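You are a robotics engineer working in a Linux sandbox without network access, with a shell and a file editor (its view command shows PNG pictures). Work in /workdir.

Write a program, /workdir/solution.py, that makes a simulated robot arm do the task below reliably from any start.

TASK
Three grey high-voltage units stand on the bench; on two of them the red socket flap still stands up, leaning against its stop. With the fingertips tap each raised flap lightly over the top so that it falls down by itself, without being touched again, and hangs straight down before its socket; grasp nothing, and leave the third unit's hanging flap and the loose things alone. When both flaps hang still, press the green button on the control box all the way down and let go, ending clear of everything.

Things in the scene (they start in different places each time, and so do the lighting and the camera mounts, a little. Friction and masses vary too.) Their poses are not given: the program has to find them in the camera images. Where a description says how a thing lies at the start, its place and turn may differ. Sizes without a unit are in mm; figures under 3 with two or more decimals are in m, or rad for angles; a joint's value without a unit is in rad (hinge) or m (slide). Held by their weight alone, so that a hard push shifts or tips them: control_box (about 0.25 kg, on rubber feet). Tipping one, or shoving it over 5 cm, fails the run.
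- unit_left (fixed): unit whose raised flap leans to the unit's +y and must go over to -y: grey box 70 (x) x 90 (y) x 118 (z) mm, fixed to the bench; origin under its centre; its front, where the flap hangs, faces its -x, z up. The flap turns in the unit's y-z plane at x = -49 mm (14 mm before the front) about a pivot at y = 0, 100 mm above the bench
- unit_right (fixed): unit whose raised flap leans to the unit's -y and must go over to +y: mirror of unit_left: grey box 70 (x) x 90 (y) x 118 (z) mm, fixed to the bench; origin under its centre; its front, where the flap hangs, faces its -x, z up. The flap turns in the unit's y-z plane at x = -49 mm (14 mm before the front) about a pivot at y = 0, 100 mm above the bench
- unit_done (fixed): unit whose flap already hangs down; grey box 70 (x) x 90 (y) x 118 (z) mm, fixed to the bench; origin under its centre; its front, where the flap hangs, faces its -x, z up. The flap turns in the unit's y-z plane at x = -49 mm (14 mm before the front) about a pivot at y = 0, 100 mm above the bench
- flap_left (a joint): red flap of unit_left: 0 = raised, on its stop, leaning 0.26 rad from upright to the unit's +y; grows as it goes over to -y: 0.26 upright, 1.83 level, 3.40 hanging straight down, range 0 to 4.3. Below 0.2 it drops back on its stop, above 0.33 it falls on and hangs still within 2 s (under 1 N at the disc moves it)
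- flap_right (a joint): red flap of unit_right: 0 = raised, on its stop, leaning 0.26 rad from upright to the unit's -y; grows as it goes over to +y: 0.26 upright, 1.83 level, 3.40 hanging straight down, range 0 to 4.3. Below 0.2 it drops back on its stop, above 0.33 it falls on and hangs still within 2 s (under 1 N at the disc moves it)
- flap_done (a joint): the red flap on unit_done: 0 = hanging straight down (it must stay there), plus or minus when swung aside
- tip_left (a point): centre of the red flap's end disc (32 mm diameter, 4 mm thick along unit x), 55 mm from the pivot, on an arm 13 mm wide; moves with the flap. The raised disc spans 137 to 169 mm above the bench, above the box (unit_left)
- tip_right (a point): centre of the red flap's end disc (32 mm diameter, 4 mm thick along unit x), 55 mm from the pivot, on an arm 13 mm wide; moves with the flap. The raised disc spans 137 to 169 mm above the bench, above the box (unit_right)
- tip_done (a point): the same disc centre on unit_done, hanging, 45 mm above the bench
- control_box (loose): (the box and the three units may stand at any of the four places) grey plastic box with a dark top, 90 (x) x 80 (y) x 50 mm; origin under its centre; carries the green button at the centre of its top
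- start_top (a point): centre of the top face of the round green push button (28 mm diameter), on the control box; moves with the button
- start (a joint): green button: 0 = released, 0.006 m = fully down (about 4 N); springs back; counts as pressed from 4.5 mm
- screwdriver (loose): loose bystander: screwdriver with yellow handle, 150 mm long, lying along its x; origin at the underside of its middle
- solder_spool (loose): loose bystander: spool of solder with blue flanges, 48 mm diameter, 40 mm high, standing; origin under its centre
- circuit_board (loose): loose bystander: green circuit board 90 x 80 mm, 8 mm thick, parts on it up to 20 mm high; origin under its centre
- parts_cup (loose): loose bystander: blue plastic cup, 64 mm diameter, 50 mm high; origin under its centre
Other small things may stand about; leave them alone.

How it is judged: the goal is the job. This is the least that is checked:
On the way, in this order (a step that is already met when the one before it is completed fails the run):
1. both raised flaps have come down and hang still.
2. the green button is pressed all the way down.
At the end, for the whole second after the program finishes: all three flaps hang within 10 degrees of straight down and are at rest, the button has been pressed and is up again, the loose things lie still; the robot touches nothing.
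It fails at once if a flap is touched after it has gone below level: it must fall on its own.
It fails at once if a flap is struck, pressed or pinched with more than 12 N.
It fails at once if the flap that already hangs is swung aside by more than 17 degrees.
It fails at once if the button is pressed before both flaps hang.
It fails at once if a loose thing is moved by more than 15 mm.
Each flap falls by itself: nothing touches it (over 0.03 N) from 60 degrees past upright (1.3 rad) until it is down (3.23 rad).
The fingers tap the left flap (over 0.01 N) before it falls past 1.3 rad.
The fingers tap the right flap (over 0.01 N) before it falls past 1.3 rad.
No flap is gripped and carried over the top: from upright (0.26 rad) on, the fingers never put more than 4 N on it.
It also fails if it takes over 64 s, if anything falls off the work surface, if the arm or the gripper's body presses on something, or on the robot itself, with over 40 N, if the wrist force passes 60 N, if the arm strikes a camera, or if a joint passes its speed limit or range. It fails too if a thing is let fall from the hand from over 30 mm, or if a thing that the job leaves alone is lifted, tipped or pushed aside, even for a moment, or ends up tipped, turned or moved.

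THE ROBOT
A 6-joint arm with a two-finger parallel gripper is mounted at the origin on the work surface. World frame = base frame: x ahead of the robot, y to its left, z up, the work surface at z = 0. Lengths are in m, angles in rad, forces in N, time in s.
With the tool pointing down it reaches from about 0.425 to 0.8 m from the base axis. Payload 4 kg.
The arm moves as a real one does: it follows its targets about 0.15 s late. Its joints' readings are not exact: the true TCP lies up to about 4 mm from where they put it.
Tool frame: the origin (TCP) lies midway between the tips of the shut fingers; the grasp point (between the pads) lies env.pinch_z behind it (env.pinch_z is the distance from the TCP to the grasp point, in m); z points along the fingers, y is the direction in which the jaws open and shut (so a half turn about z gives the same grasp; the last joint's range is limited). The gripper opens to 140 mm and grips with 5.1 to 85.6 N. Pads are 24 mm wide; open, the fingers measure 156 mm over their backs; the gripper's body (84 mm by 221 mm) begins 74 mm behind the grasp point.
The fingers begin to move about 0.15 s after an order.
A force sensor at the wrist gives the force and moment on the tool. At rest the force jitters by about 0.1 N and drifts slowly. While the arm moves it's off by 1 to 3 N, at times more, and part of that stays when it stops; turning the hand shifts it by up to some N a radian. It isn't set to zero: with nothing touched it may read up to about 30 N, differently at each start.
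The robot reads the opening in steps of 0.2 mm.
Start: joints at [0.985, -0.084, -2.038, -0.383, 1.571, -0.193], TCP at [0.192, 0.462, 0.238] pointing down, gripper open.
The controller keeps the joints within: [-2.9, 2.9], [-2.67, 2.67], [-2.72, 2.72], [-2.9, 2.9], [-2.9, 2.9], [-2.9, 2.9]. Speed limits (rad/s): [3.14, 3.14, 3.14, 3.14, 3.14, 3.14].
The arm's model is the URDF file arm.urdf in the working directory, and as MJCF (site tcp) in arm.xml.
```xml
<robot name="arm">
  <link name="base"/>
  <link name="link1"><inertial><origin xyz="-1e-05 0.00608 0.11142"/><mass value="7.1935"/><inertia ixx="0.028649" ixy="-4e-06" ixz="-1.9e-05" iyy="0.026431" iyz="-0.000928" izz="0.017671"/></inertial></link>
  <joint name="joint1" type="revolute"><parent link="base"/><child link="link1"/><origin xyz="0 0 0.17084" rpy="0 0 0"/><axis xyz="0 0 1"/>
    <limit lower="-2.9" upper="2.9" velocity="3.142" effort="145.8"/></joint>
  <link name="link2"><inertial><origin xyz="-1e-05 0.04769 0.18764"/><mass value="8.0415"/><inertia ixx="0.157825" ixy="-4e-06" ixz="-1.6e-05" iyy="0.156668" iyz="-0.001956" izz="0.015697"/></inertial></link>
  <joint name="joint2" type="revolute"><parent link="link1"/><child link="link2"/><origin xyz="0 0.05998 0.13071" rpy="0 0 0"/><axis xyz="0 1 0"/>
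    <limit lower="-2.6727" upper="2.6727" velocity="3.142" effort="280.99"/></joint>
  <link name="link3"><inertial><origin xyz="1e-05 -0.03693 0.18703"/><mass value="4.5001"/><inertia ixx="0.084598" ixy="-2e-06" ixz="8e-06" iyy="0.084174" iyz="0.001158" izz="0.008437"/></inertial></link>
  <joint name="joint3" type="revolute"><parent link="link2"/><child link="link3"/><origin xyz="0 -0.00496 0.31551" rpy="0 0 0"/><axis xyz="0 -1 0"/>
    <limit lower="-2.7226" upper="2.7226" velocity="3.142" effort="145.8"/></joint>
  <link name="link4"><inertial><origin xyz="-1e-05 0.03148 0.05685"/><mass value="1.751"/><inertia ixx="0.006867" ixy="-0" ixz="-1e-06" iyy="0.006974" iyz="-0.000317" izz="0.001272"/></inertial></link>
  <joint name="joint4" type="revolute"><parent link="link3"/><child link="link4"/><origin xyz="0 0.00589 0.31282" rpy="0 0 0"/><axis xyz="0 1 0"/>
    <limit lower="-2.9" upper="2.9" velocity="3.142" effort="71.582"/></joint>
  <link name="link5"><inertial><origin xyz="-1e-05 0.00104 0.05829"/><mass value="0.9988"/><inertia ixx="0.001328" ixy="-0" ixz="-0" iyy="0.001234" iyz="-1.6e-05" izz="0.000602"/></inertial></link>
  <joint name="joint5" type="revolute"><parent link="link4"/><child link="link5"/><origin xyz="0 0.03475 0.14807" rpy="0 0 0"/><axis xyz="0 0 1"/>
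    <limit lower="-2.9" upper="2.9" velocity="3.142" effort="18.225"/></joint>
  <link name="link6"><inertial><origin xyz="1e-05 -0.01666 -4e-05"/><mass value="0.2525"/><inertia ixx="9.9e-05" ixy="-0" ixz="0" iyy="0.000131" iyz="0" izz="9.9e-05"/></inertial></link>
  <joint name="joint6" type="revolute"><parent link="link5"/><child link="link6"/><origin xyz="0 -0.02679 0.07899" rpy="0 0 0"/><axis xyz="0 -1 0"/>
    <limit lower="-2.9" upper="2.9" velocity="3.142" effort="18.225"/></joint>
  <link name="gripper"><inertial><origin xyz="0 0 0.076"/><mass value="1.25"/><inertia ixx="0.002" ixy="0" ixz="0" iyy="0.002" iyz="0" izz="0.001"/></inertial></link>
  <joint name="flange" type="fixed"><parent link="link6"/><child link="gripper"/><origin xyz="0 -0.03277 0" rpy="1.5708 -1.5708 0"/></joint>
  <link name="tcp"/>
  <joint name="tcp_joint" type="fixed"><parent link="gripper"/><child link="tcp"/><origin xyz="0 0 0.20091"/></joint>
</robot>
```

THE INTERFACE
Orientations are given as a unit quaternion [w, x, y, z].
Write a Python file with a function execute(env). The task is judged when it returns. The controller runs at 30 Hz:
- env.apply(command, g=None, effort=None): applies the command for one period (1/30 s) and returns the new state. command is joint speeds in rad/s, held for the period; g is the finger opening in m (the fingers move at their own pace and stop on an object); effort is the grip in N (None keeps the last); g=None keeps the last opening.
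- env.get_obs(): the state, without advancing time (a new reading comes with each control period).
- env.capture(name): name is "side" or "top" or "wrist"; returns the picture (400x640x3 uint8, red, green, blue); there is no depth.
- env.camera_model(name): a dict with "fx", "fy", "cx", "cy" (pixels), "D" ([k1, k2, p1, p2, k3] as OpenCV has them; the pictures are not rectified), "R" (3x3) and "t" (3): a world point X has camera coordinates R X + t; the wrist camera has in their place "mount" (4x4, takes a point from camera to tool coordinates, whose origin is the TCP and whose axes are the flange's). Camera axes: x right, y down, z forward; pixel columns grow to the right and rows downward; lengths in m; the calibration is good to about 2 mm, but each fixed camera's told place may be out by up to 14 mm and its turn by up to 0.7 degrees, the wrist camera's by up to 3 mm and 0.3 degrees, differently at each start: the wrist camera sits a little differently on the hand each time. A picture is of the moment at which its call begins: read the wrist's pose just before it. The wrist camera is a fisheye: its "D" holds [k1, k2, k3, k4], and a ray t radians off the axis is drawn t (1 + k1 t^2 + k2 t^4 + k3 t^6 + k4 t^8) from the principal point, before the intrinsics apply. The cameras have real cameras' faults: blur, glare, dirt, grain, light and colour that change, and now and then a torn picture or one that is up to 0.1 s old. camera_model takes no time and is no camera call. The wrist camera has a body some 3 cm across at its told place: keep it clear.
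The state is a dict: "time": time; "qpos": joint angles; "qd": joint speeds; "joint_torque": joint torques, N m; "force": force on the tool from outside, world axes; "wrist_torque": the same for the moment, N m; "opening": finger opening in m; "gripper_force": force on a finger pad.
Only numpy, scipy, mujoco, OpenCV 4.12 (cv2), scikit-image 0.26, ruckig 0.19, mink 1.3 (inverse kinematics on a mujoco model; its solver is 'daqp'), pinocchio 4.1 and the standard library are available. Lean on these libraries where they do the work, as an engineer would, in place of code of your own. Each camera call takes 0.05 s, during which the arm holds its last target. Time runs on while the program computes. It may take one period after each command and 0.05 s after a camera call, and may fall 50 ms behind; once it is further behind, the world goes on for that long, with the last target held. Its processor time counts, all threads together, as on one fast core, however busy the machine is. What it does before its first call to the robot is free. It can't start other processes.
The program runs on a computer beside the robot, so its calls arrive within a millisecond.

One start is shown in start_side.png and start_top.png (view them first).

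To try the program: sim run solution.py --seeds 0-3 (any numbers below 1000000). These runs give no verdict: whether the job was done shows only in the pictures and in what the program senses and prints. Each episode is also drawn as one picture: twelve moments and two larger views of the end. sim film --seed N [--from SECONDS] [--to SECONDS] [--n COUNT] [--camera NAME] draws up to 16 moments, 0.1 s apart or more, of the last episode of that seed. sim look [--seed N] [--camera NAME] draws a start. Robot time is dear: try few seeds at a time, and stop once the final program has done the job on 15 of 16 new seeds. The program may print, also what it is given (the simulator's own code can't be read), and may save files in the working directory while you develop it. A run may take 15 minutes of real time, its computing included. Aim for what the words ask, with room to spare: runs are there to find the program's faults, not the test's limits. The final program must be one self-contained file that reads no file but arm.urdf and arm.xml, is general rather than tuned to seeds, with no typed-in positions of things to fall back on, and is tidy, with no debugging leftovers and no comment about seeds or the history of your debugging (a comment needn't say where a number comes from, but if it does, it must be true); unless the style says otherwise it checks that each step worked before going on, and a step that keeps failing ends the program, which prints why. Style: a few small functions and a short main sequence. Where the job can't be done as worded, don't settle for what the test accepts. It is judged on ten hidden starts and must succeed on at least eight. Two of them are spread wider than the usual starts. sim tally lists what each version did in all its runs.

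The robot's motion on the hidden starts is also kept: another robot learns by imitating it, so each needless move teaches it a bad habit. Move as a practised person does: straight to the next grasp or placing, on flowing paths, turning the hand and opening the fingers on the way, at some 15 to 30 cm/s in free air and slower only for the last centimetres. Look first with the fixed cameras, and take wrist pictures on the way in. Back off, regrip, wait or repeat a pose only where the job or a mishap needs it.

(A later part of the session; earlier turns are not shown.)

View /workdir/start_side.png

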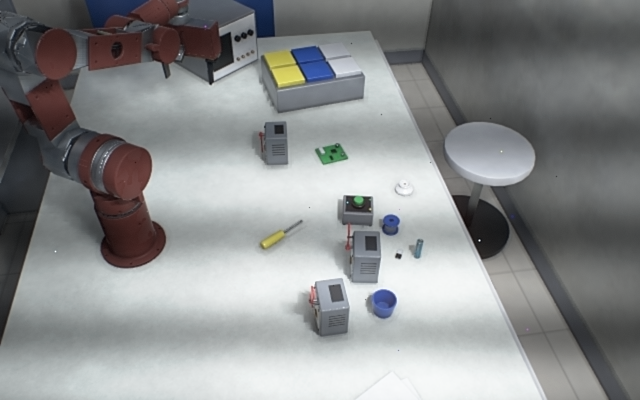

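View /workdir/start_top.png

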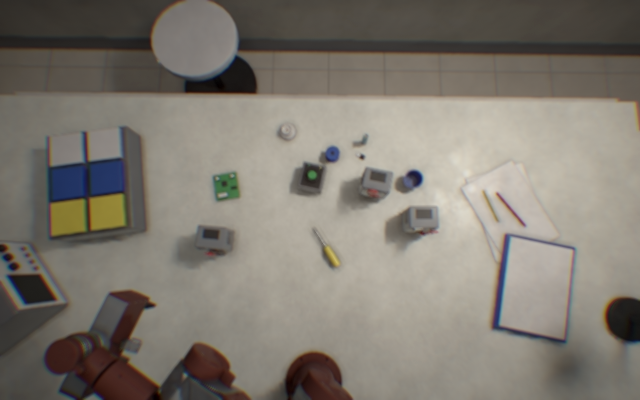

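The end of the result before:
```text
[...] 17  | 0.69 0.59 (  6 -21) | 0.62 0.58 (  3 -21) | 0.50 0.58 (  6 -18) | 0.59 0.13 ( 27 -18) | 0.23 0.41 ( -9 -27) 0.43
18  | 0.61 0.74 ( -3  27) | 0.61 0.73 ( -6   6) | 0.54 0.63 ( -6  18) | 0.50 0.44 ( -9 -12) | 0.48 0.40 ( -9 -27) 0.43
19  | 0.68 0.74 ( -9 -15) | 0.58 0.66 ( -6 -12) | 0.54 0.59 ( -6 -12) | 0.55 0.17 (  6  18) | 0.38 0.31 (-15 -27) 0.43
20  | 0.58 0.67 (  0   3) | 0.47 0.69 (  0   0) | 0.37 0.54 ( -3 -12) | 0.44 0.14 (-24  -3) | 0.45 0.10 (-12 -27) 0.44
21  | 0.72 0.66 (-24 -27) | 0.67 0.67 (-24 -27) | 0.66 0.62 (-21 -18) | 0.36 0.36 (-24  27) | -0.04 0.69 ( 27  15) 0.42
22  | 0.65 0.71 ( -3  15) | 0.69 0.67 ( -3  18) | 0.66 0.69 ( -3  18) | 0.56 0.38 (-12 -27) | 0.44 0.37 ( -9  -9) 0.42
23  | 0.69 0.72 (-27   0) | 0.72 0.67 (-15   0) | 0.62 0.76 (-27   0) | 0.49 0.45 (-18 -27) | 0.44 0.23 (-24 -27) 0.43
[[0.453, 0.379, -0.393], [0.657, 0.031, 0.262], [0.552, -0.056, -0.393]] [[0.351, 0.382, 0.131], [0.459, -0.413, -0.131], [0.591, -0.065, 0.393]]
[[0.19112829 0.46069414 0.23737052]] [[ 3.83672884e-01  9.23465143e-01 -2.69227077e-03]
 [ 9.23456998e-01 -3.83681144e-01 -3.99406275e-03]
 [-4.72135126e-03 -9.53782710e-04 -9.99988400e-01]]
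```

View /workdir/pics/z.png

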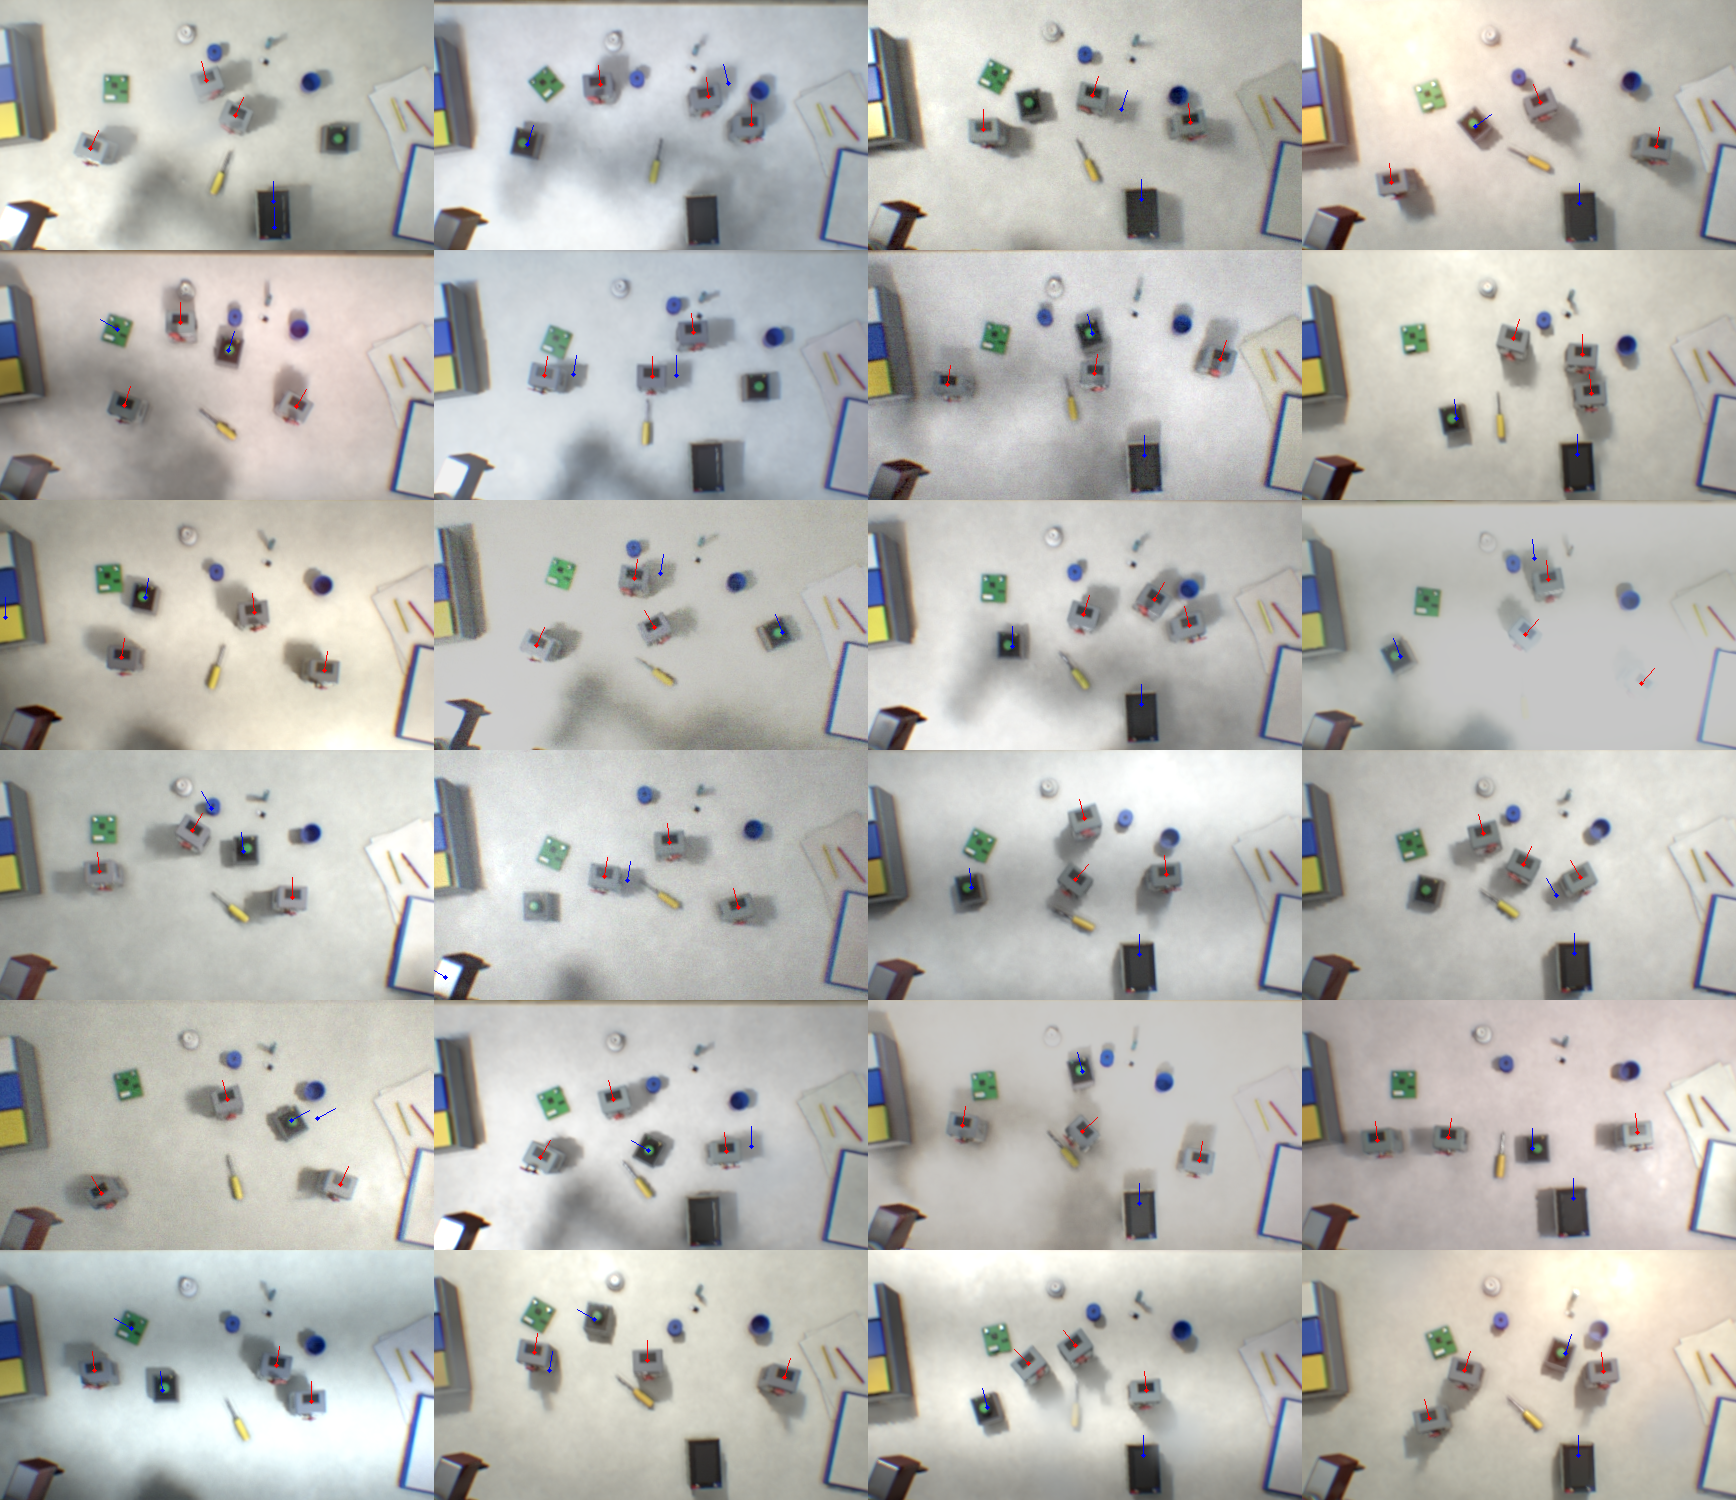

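```bash
cd /workdir; cat > probe2.py <<'E'
import numpy as np, pickle, mujoco
from scipy.spatial.transform import Rotation as Ro
m=mujoco.MjModel.from_xml_path('arm.xml');d=mujoco.MjData(m)
def fk(q):
    d.qpos[:]=q;mujoco.mj_kinematics(m,d);mujoco.mj_comPos(m,d);T=np.eye(4);T[:3,:3]=d.site_xmat[0].reshape(3,3);T[:3,3]=d.site_xpos[0];return T
def ik(q,p):
    c,s=np.cos(p[3]),np.sin(p[3]);R=np.array([[c,s,0],[s,-c,0],[0,0,-1]]);J=np.zeros((6,6))
    for _ in range(3):
        T=fk(q);mujoco.mj_jacSite(m,d,J[:3],J[3:],0);q=q+np.linalg.solve(J,np.r_[p[:3]-T[:3,3],Ro.from_matrix(R@T[:3,:3].T).as_rotvec()])
    return q
def execute(env):
    q=env.get_obs()['qpos'];T=fk(q);p=np.r_[T[:3,3],np.arctan2(T[1,0],T[0,0])];log=[];pics=[]
    for k,g in enumerate([[.408,.398,.24,-.39],[.61,.018,.21,.26],[.507,-.037,.21,-.39],[.40,0.0,.20,-.39],[.49,-.37,.23,0],[.49,-.37,.12,0],[.44,-.33,.12,0]]):
        g=np.array(g);n=int(30*(.7+np.linalg.norm((g-p)[:3])/.25))
        for i in range(n+12):
            u=min(1,(i+1)/n);u=u*u*(3-2*u);pp=p+(g-p)*u;qn=ik(q,pp);o=env.apply((qn-q)*30,g=0.);q=qn;log.append((o,q,pp,fk(o['qpos'])[:3,3]))
            if k==4 and i in(25,45): env.capture('wrist')
        p=g;pics.append((fk(env.get_obs()['qpos']),env.capture('wrist'),env.capture('side')))
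    pickle.dump((log,pics,env.camera_model('wrist')),open('data/probe2.pkl','wb'))
E
sim run probe2.py --seeds 0; python3 - <<'E'
import pickle,numpy as np,cv2
np.set_printoptions(precision=4,suppress=True,linewidth=200)
log,pics,wm=pickle.load(open('data/probe2.pkl','rb'))
ims=[p[1] for p in pics]+[pics[2][2],pics[5][2]]
cv2.imwrite('pics/z.png',np.vstack([np.hstack(ims[i:i+3]) for i in (0,3,6)])[...,::-1])
for i,(o,q,pp,p) in enumerate(log):
    if i%10==0 and i<80 or 265<i<350: print(i,round(o['time'],3),pp[:3],p-pp[:3],round(np.linalg.norm(p-log[i-1][3])/(o['time']-log[i-1][0]['time']),3),o['force'],o['opening'])
E
```

View /workdir/pics/z.png

```text
seed 0: ran (15.47 s)
  peaks (forces smoothed over 0.04 s; joint_speed as a share of its limit): {'wrist_N': 1.88, 'joint_speed': 0.35}
seed 0 drawn, picture: /workdir/pics/film_27_0.png
1 run
0 0.033 [0.1914 0.4606 0.2374] [-0.0003  0.0001 -0.    ] -0.06 [  4.5218   7.9043 -13.1771] 0.140399
10 0.367 [0.2201 0.4523 0.2377] [-0.0159  0.0052  0.0009] 0.094 [  2.9223   9.2114 -12.5958] 0.10177299999999999
20 0.7 [0.2793 0.4352 0.2384] [-0.0264  0.0084  0.0007] 0.188 [  2.8015   7.758  -13.036 ] 0.027559
30 1.033 [0.3457 0.416  0.2392] [-0.0267  0.0088  0.0008] 0.21 [  4.8209   8.4922 -12.0762] 0.000434
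40 1.367 [0.3955 0.4016 0.2398] [-0.0174  0.0057  0.0005] 0.155 [  4.5894   9.3018 -13.9333] 0.000434
50 1.7 [0.408 0.398 0.24 ] [-0.0007  0.0006  0.0003] 0.029 [  4.9616   6.9617 -13.4646] 0.000434
60 2.133 [0.4081 0.3978 0.24  ] [0.0007 0.001  0.0011] 0.001 [  4.6609   7.3836 -13.4143] 0.000434
70 2.467 [0.4207 0.3741 0.2381] [-0.0062  0.014   0.0016] 0.088 [  4.3248   8.1522 -13.151 ] 0.000434
266 9.35 [ 0.4389 -0.1598  0.213 ] [-0.0066  0.0304 -0.0022] 0.178 [  5.0457   9.1441 -13.7179] 0.000434
267 9.383 [ 0.4409 -0.1682  0.2136] [-0.0072  0.0317 -0.0024] 0.216 [  3.9705   7.2371 -12.8169] 0.000434
268 9.417 [ 0.443  -0.1766  0.2143] [-0.0073  0.0329 -0.0024] 0.225 [  4.3915   7.4556 -12.2939] 0.000434
269 9.45 [ 0.445 -0.185  0.215] [-0.0074  0.0338 -0.0023] 0.234 [  4.8009   8.2201 -12.1188] 0.000434
270 9.483 [ 0.447  -0.1934  0.2157] [-0.0074  0.0342 -0.0023] 0.247 [  4.0893   7.6577 -12.1245] 0.000434
271 9.517 [ 0.4491 -0.2018  0.2164] [-0.0075  0.0344 -0.0024] 0.253 [  3.6726   7.725  -13.5519] 0.000434
272 9.55 [ 0.4511 -0.2102  0.217 ] [-0.0076  0.0346 -0.0025] 0.254 [  4.9739   7.5463 -13.851 ] 0.000434
273 9.583 [ 0.4531 -0.2185  0.2177] [-0.0076  0.0347 -0.0025] 0.256 [  5.2412   7.545  -13.2003] 0.000434
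274 9.617 [ 0.4551 -0.2267  0.2184] [-0.0075  0.0345 -0.0025] 0.259 [  6.3776   7.5002 -12.4738] 0.000434
275 9.65 [ 0.4571 -0.2349  0.219 ] [-0.0073  0.0342 -0.0024] 0.264 [  5.7713   6.1524 -12.7095] 0.000434
276 9.683 [ 0.4591 -0.243   0.2197] [-0.0072  0.0339 -0.0024] 0.26 [  5.4644   7.0012 -12.4796] 0.000434
277 9.717 [ 0.461  -0.251   0.2203] [-0.0072  0.0336 -0.0024] 0.256 [  3.5482   7.1234 -13.8039] 0.000434
278 9.75 [ 0.463  -0.2588  0.221 ] [-0.0071  0.0332 -0.0025] 0.255 [  4.4506   6.611  -13.0753] 0.000434
279 9.783 [ 0.4648 -0.2665  0.2216] [-0.0071  0.0328 -0.0026] 0.252 [  4.4895   7.5966 -13.1982] 0.000434
280 9.817 [ 0.4667 -0.2741  0.2222] [-0.007   0.0323 -0.0027] 0.249 [  5.001    7.419  -13.9565] 0.000434
281 9.85 [ 0.4685 -0.2815  0.2228] [-0.0069  0.0317 -0.0028] 0.246 [  4.4043   7.3267 -12.384 ] 0.000434
282 9.883 [ 0.4702 -0.2887  0.2234] [-0.0068  0.031  -0.0028] 0.243 [  3.9995   6.8007 -13.3773] 0.000434
283 9.967 [ 0.4719 -0.2957  0.224 ] [-0.0044  0.0194 -0.0021] 0.229 [  3.6477   5.973  -13.9491] 0.000434
284 10.0 [ 0.4736 -0.3024  0.2245] [-0.0051  0.0207 -0.0025] 0.168 [  3.776    6.7277 -13.6769] 0.000434
285 10.033 [ 0.4752 -0.309   0.2251] [-0.0053  0.0229 -0.0029] 0.134 [  4.7093   9.5722 -14.477 ] 0.000434
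286 10.067 [ 0.4767 -0.3153  0.2256] [-0.0053  0.0246 -0.0031] 0.146 [  5.135    9.7435 -14.205 ] 0.000434
287 10.1 [ 0.4782 -0.3214  0.2261] [-0.0055  0.0249 -0.0032] 0.178 [  5.323    8.2582 -13.2834] 0.000434
288 10.133 [ 0.4796 -0.3271  0.2265] [-0.0056  0.0243 -0.0031] 0.195 [  5.0446   7.7326 -14.8135] 0.000434
289 10.167 [ 0.4809 -0.3326  0.227 ] [-0.0054  0.0236 -0.0029] 0.191 [  3.6215   8.4457 -13.424 ] 0.000434
290 10.2 [ 0.4822 -0.3378  0.2274] [-0.0052  0.0229 -0.0029] 0.184 [  4.197    8.1817 -13.6616] 0.000434
291 10.233 [ 0.4833 -0.3426  0.2278] [-0.0049  0.0219 -0.0029] 0.18 [  3.3107   8.5363 -12.8285] 0.000434
292 10.267 [ 0.4844 -0.3471  0.2281] [-0.0047  0.0207 -0.003 ] 0.176 [  3.6149   7.0792 -13.7269] 0.000434
293 10.3 [ 0.4854 -0.3512  0.2285] [-0.0045  0.0193 -0.003 ] 0.169 [  4.7026   6.5441 -12.5178] 0.000434
294 10.333 [ 0.4864 -0.355   0.2288] [-0.0042  0.018  -0.0031] 0.159 [  5.1674   6.795  -13.8747] 0.000434
295 10.367 [ 0.4872 -0.3584  0.2291] [-0.0039  0.0165 -0.0031] 0.149 [  4.7091   6.2568 -13.8026] 0.000434
296 10.4 [ 0.4879 -0.3614  0.2293] [-0.0036  0.015  -0.0031] 0.14 [  4.1905   7.638  -12.7916] 0.000434
297 10.433 [ 0.4885 -0.364   0.2295] [-0.0032  0.0134 -0.003 ] 0.129 [  5.1108   7.2661 -13.0446] 0.000434
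298 10.467 [ 0.489  -0.3661  0.2297] [-0.0029  0.0116 -0.003 ] 0.118 [  5.4217   7.6694 -13.1033] 0.000434
299 10.5 [ 0.4895 -0.3678  0.2298] [-0.0025  0.0099 -0.0029] 0.107 [  4.8796   6.6995 -12.2507] 0.000434
300 10.533 [ 0.4898 -0.369   0.2299] [-0.0021  0.0081 -0.0029] 0.093 [  5.1502   6.6489 -12.7509] 0.000434
301 10.567 [ 0.4899 -0.3697  0.23  ] [-0.0017  0.0062 -0.0027] 0.08 [  4.6685   6.349  -13.1726] 0.000434
302 10.6 [ 0.49 -0.37  0.23] [-0.0013  0.0043 -0.0025] 0.066 [  5.1868   6.639  -13.0305] 0.000434
303 10.633 [ 0.49 -0.37  0.23] [-0.0008  0.0026 -0.002 ] 0.055 [  5.2656   6.0554 -12.9995] 0.000434
304 10.667 [ 0.49 -0.37  0.23] [-0.0004  0.0014 -0.0015] 0.043 [  5.2833   6.5589 -12.4565] 0.000434
305 10.7 [ 0.49 -0.37  0.23] [-0.      0.0005 -0.0009] 0.031 [  5.2993   6.8852 -12.5618] 0.000434
306 10.733 [ 0.49 -0.37  0.23] [ 0.0002  0.0001 -0.0005] 0.022 [  4.7119   6.9574 -13.1533] 0.000434
307 10.767 [ 0.49 -0.37  0.23] [ 0.0004 -0.0002 -0.0001] 0.015 [  4.2127   7.3353 -12.6774] 0.000434
308 10.8 [ 0.49 -0.37  0.23] [ 0.0006 -0.0003  0.0002] 0.01 [  4.2683   7.2504 -13.032 ] 0.000434
309 10.833 [ 0.49 -0.37  0.23] [ 0.0007 -0.0004  0.0004] 0.008 [  4.3389   7.3812 -12.9845] 0.000434
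310 10.867 [ 0.49 -0.37  0.23] [ 0.0008 -0.0004  0.0006] 0.006 [  4.469    7.5363 -12.9205] 0.000434
311 10.9 [ 0.49 -0.37  0.23] [ 0.0008 -0.0005  0.0007] 0.003 [  4.6208   7.7188 -12.789 ] 0.000434
312 10.933 [ 0.49 -0.37  0.23] [ 0.0008 -0.0005  0.0007] 0.001 [  4.6141   7.3951 -13.2105] 0.000434
313 10.967 [ 0.49 -0.37  0.23] [ 0.0008 -0.0005  0.0007] 0.002 [  4.3929   7.7094 -13.025 ] 0.000434
314 11.0 [ 0.49 -0.37  0.23] [ 0.0009 -0.0005  0.0007] 0.001 [  4.7853   7.6936 -13.3783] 0.000434
315 11.133 [ 0.49   -0.37    0.2297] [ 0.0009 -0.0007  0.0012] 0.002 [  4.555    7.1728 -13.2924] 0.000434
316 11.167 [ 0.49   -0.37    0.2289] [ 0.0009 -0.0007  0.0021] 0.001 [  4.1532   7.5404 -13.1041] 0.000434
317 11.2 [ 0.49   -0.37    0.2276] [ 0.0009 -0.0008  0.0034] 0.001 [  4.4892   7.6198 -13.1607] 0.000434
318 11.233 [ 0.49   -0.37    0.2258] [ 0.0009 -0.0008  0.0052] 0.002 [  4.3106   8.0356 -13.2855] 0.000434
319 11.267 [ 0.49   -0.37    0.2236] [ 0.0011 -0.001   0.0073] 0.009 [  4.2505   7.6031 -12.6226] 0.000434
320 11.3 [ 0.49   -0.37    0.2209] [ 0.0013 -0.0013  0.0096] 0.016 [  4.2132   7.1698 -12.0724] 0.000434
321 11.333 [ 0.49   -0.37    0.2179] [ 0.0015 -0.0015  0.0116] 0.031 [  4.054    7.2578 -12.2633] 0.000434
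322 11.367 [ 0.49   -0.37    0.2146] [ 0.0015 -0.0015  0.0131] 0.052 [  4.2148   7.1348 -12.1469] 0.000434
323 11.4 [ 0.49  -0.37   0.211] [ 0.0014 -0.0014  0.0143] 0.074 [  4.621    7.027  -12.5585] 0.000434
324 11.433 [ 0.49   -0.37    0.2071] [ 0.0013 -0.0013  0.0153] 0.089 [  4.79     7.1552 -13.621 ] 0.000434
325 11.467 [ 0.49   -0.37    0.2029] [ 0.0011 -0.0011  0.0161] 0.099 [  4.3263   7.2046 -13.8805] 0.000434
326 11.5 [ 0.49   -0.37    0.1986] [ 0.001  -0.0011  0.017 ] 0.105 [  4.449    7.3435 -14.4042] 0.000434
327 11.533 [ 0.49   -0.37    0.1941] [ 0.001  -0.001   0.0178] 0.112 [  4.2995   6.9993 -12.8983] 0.000434
328 11.567 [ 0.49   -0.37    0.1894] [ 0.0009 -0.001   0.0185] 0.117 [  4.1442   7.7337 -12.9077] 0.000434
329 11.6 [ 0.49   -0.37    0.1847] [ 0.0009 -0.001   0.0192] 0.122 [  4.0361   7.4174 -12.6878] 0.000434
330 11.633 [ 0.49   -0.37    0.1798] [ 0.001  -0.001   0.0198] 0.127 [  4.349    6.773  -11.5077] 0.000434
331 11.667 [ 0.49  -0.37   0.175] [ 0.0009 -0.001   0.0202] 0.133 [  4.4413   6.6402 -12.2767] 0.000434
332 11.7 [ 0.49   -0.37    0.1702] [ 0.0009 -0.001   0.0205] 0.136 [  4.2175   6.7354 -12.5729] 0.000434
333 11.733 [ 0.49   -0.37    0.1653] [ 0.0009 -0.001   0.0206] 0.141 [  5.6666   6.527  -12.5794] 0.000434
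334 11.767 [ 0.49   -0.37    0.1606] [ 0.0009 -0.001   0.0206] 0.143 [  4.3234   6.7031 -12.8731] 0.000434
335 11.8 [ 0.49   -0.37    0.1559] [ 0.0009 -0.0009  0.0204] 0.144 [  4.438    7.4929 -12.6574] 0.000434
336 11.833 [ 0.49   -0.37    0.1514] [ 0.0008 -0.0009  0.0201] 0.145 [  3.921    6.9132 -13.2826] 0.000434
337 11.867 [ 0.49   -0.37    0.1471] [ 0.0008 -0.0009  0.0197] 0.143 [  3.3862   7.0316 -13.0317] 0.000434
338 11.9 [ 0.49   -0.37    0.1429] [ 0.0008 -0.0009  0.0191] 0.142 [  5.2297   6.9257 -13.3216] 0.000434
339 11.933 [ 0.49  -0.37   0.139] [ 0.0008 -0.0008  0.0183] 0.14 [  5.8923   6.6125 -13.0978] 0.000434
340 11.967 [ 0.49   -0.37    0.1354] [ 0.0007 -0.0008  0.0174] 0.135 [  4.728    7.2347 -13.8233] 0.000434
341 12.0 [ 0.49   -0.37    0.1321] [ 0.0007 -0.0008  0.0164] 0.131 [  4.8956   6.775  -13.9064] 0.000434
342 12.033 [ 0.49   -0.37    0.1291] [ 0.0006 -0.0007  0.0152] 0.125 [  4.3736   6.6729 -14.0175] 0.000434
343 12.067 [ 0.49   -0.37    0.1264] [ 0.0006 -0.0007  0.014 ] 0.117 [  4.9887   7.252  -13.631 ] 0.000434
344 12.1 [ 0.49   -0.37    0.1242] [ 0.0005 -0.0007  0.0125] 0.111 [  4.5455   7.3881 -13.979 ] 0.000434
345 12.133 [ 0.49   -0.37    0.1224] [ 0.0005 -0.0006  0.0109] 0.102 [  4.6963   7.3128 -14.0742] 0.000434
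346 12.167 [ 0.49   -0.37    0.1211] [ 0.0005 -0.0006  0.0092] 0.09 [  4.4957   7.2977 -14.3747] 0.000434
347 12.2 [ 0.49   -0.37    0.1203] [ 0.0004 -0.0006  0.0074] 0.079 [  4.7576   7.0634 -13.0517] 0.000434
348 12.233 [ 0.49 -0.37  0.12] [ 0.0004 -0.0006  0.0055] 0.064 [  4.5318   7.7642 -13.3817] 0.000434
349 12.267 [ 0.49 -0.37  0.12] [ 0.0005 -0.0006  0.0039] 0.049 [  4.1132   7.6391 -13.837 ] 0.000434
```

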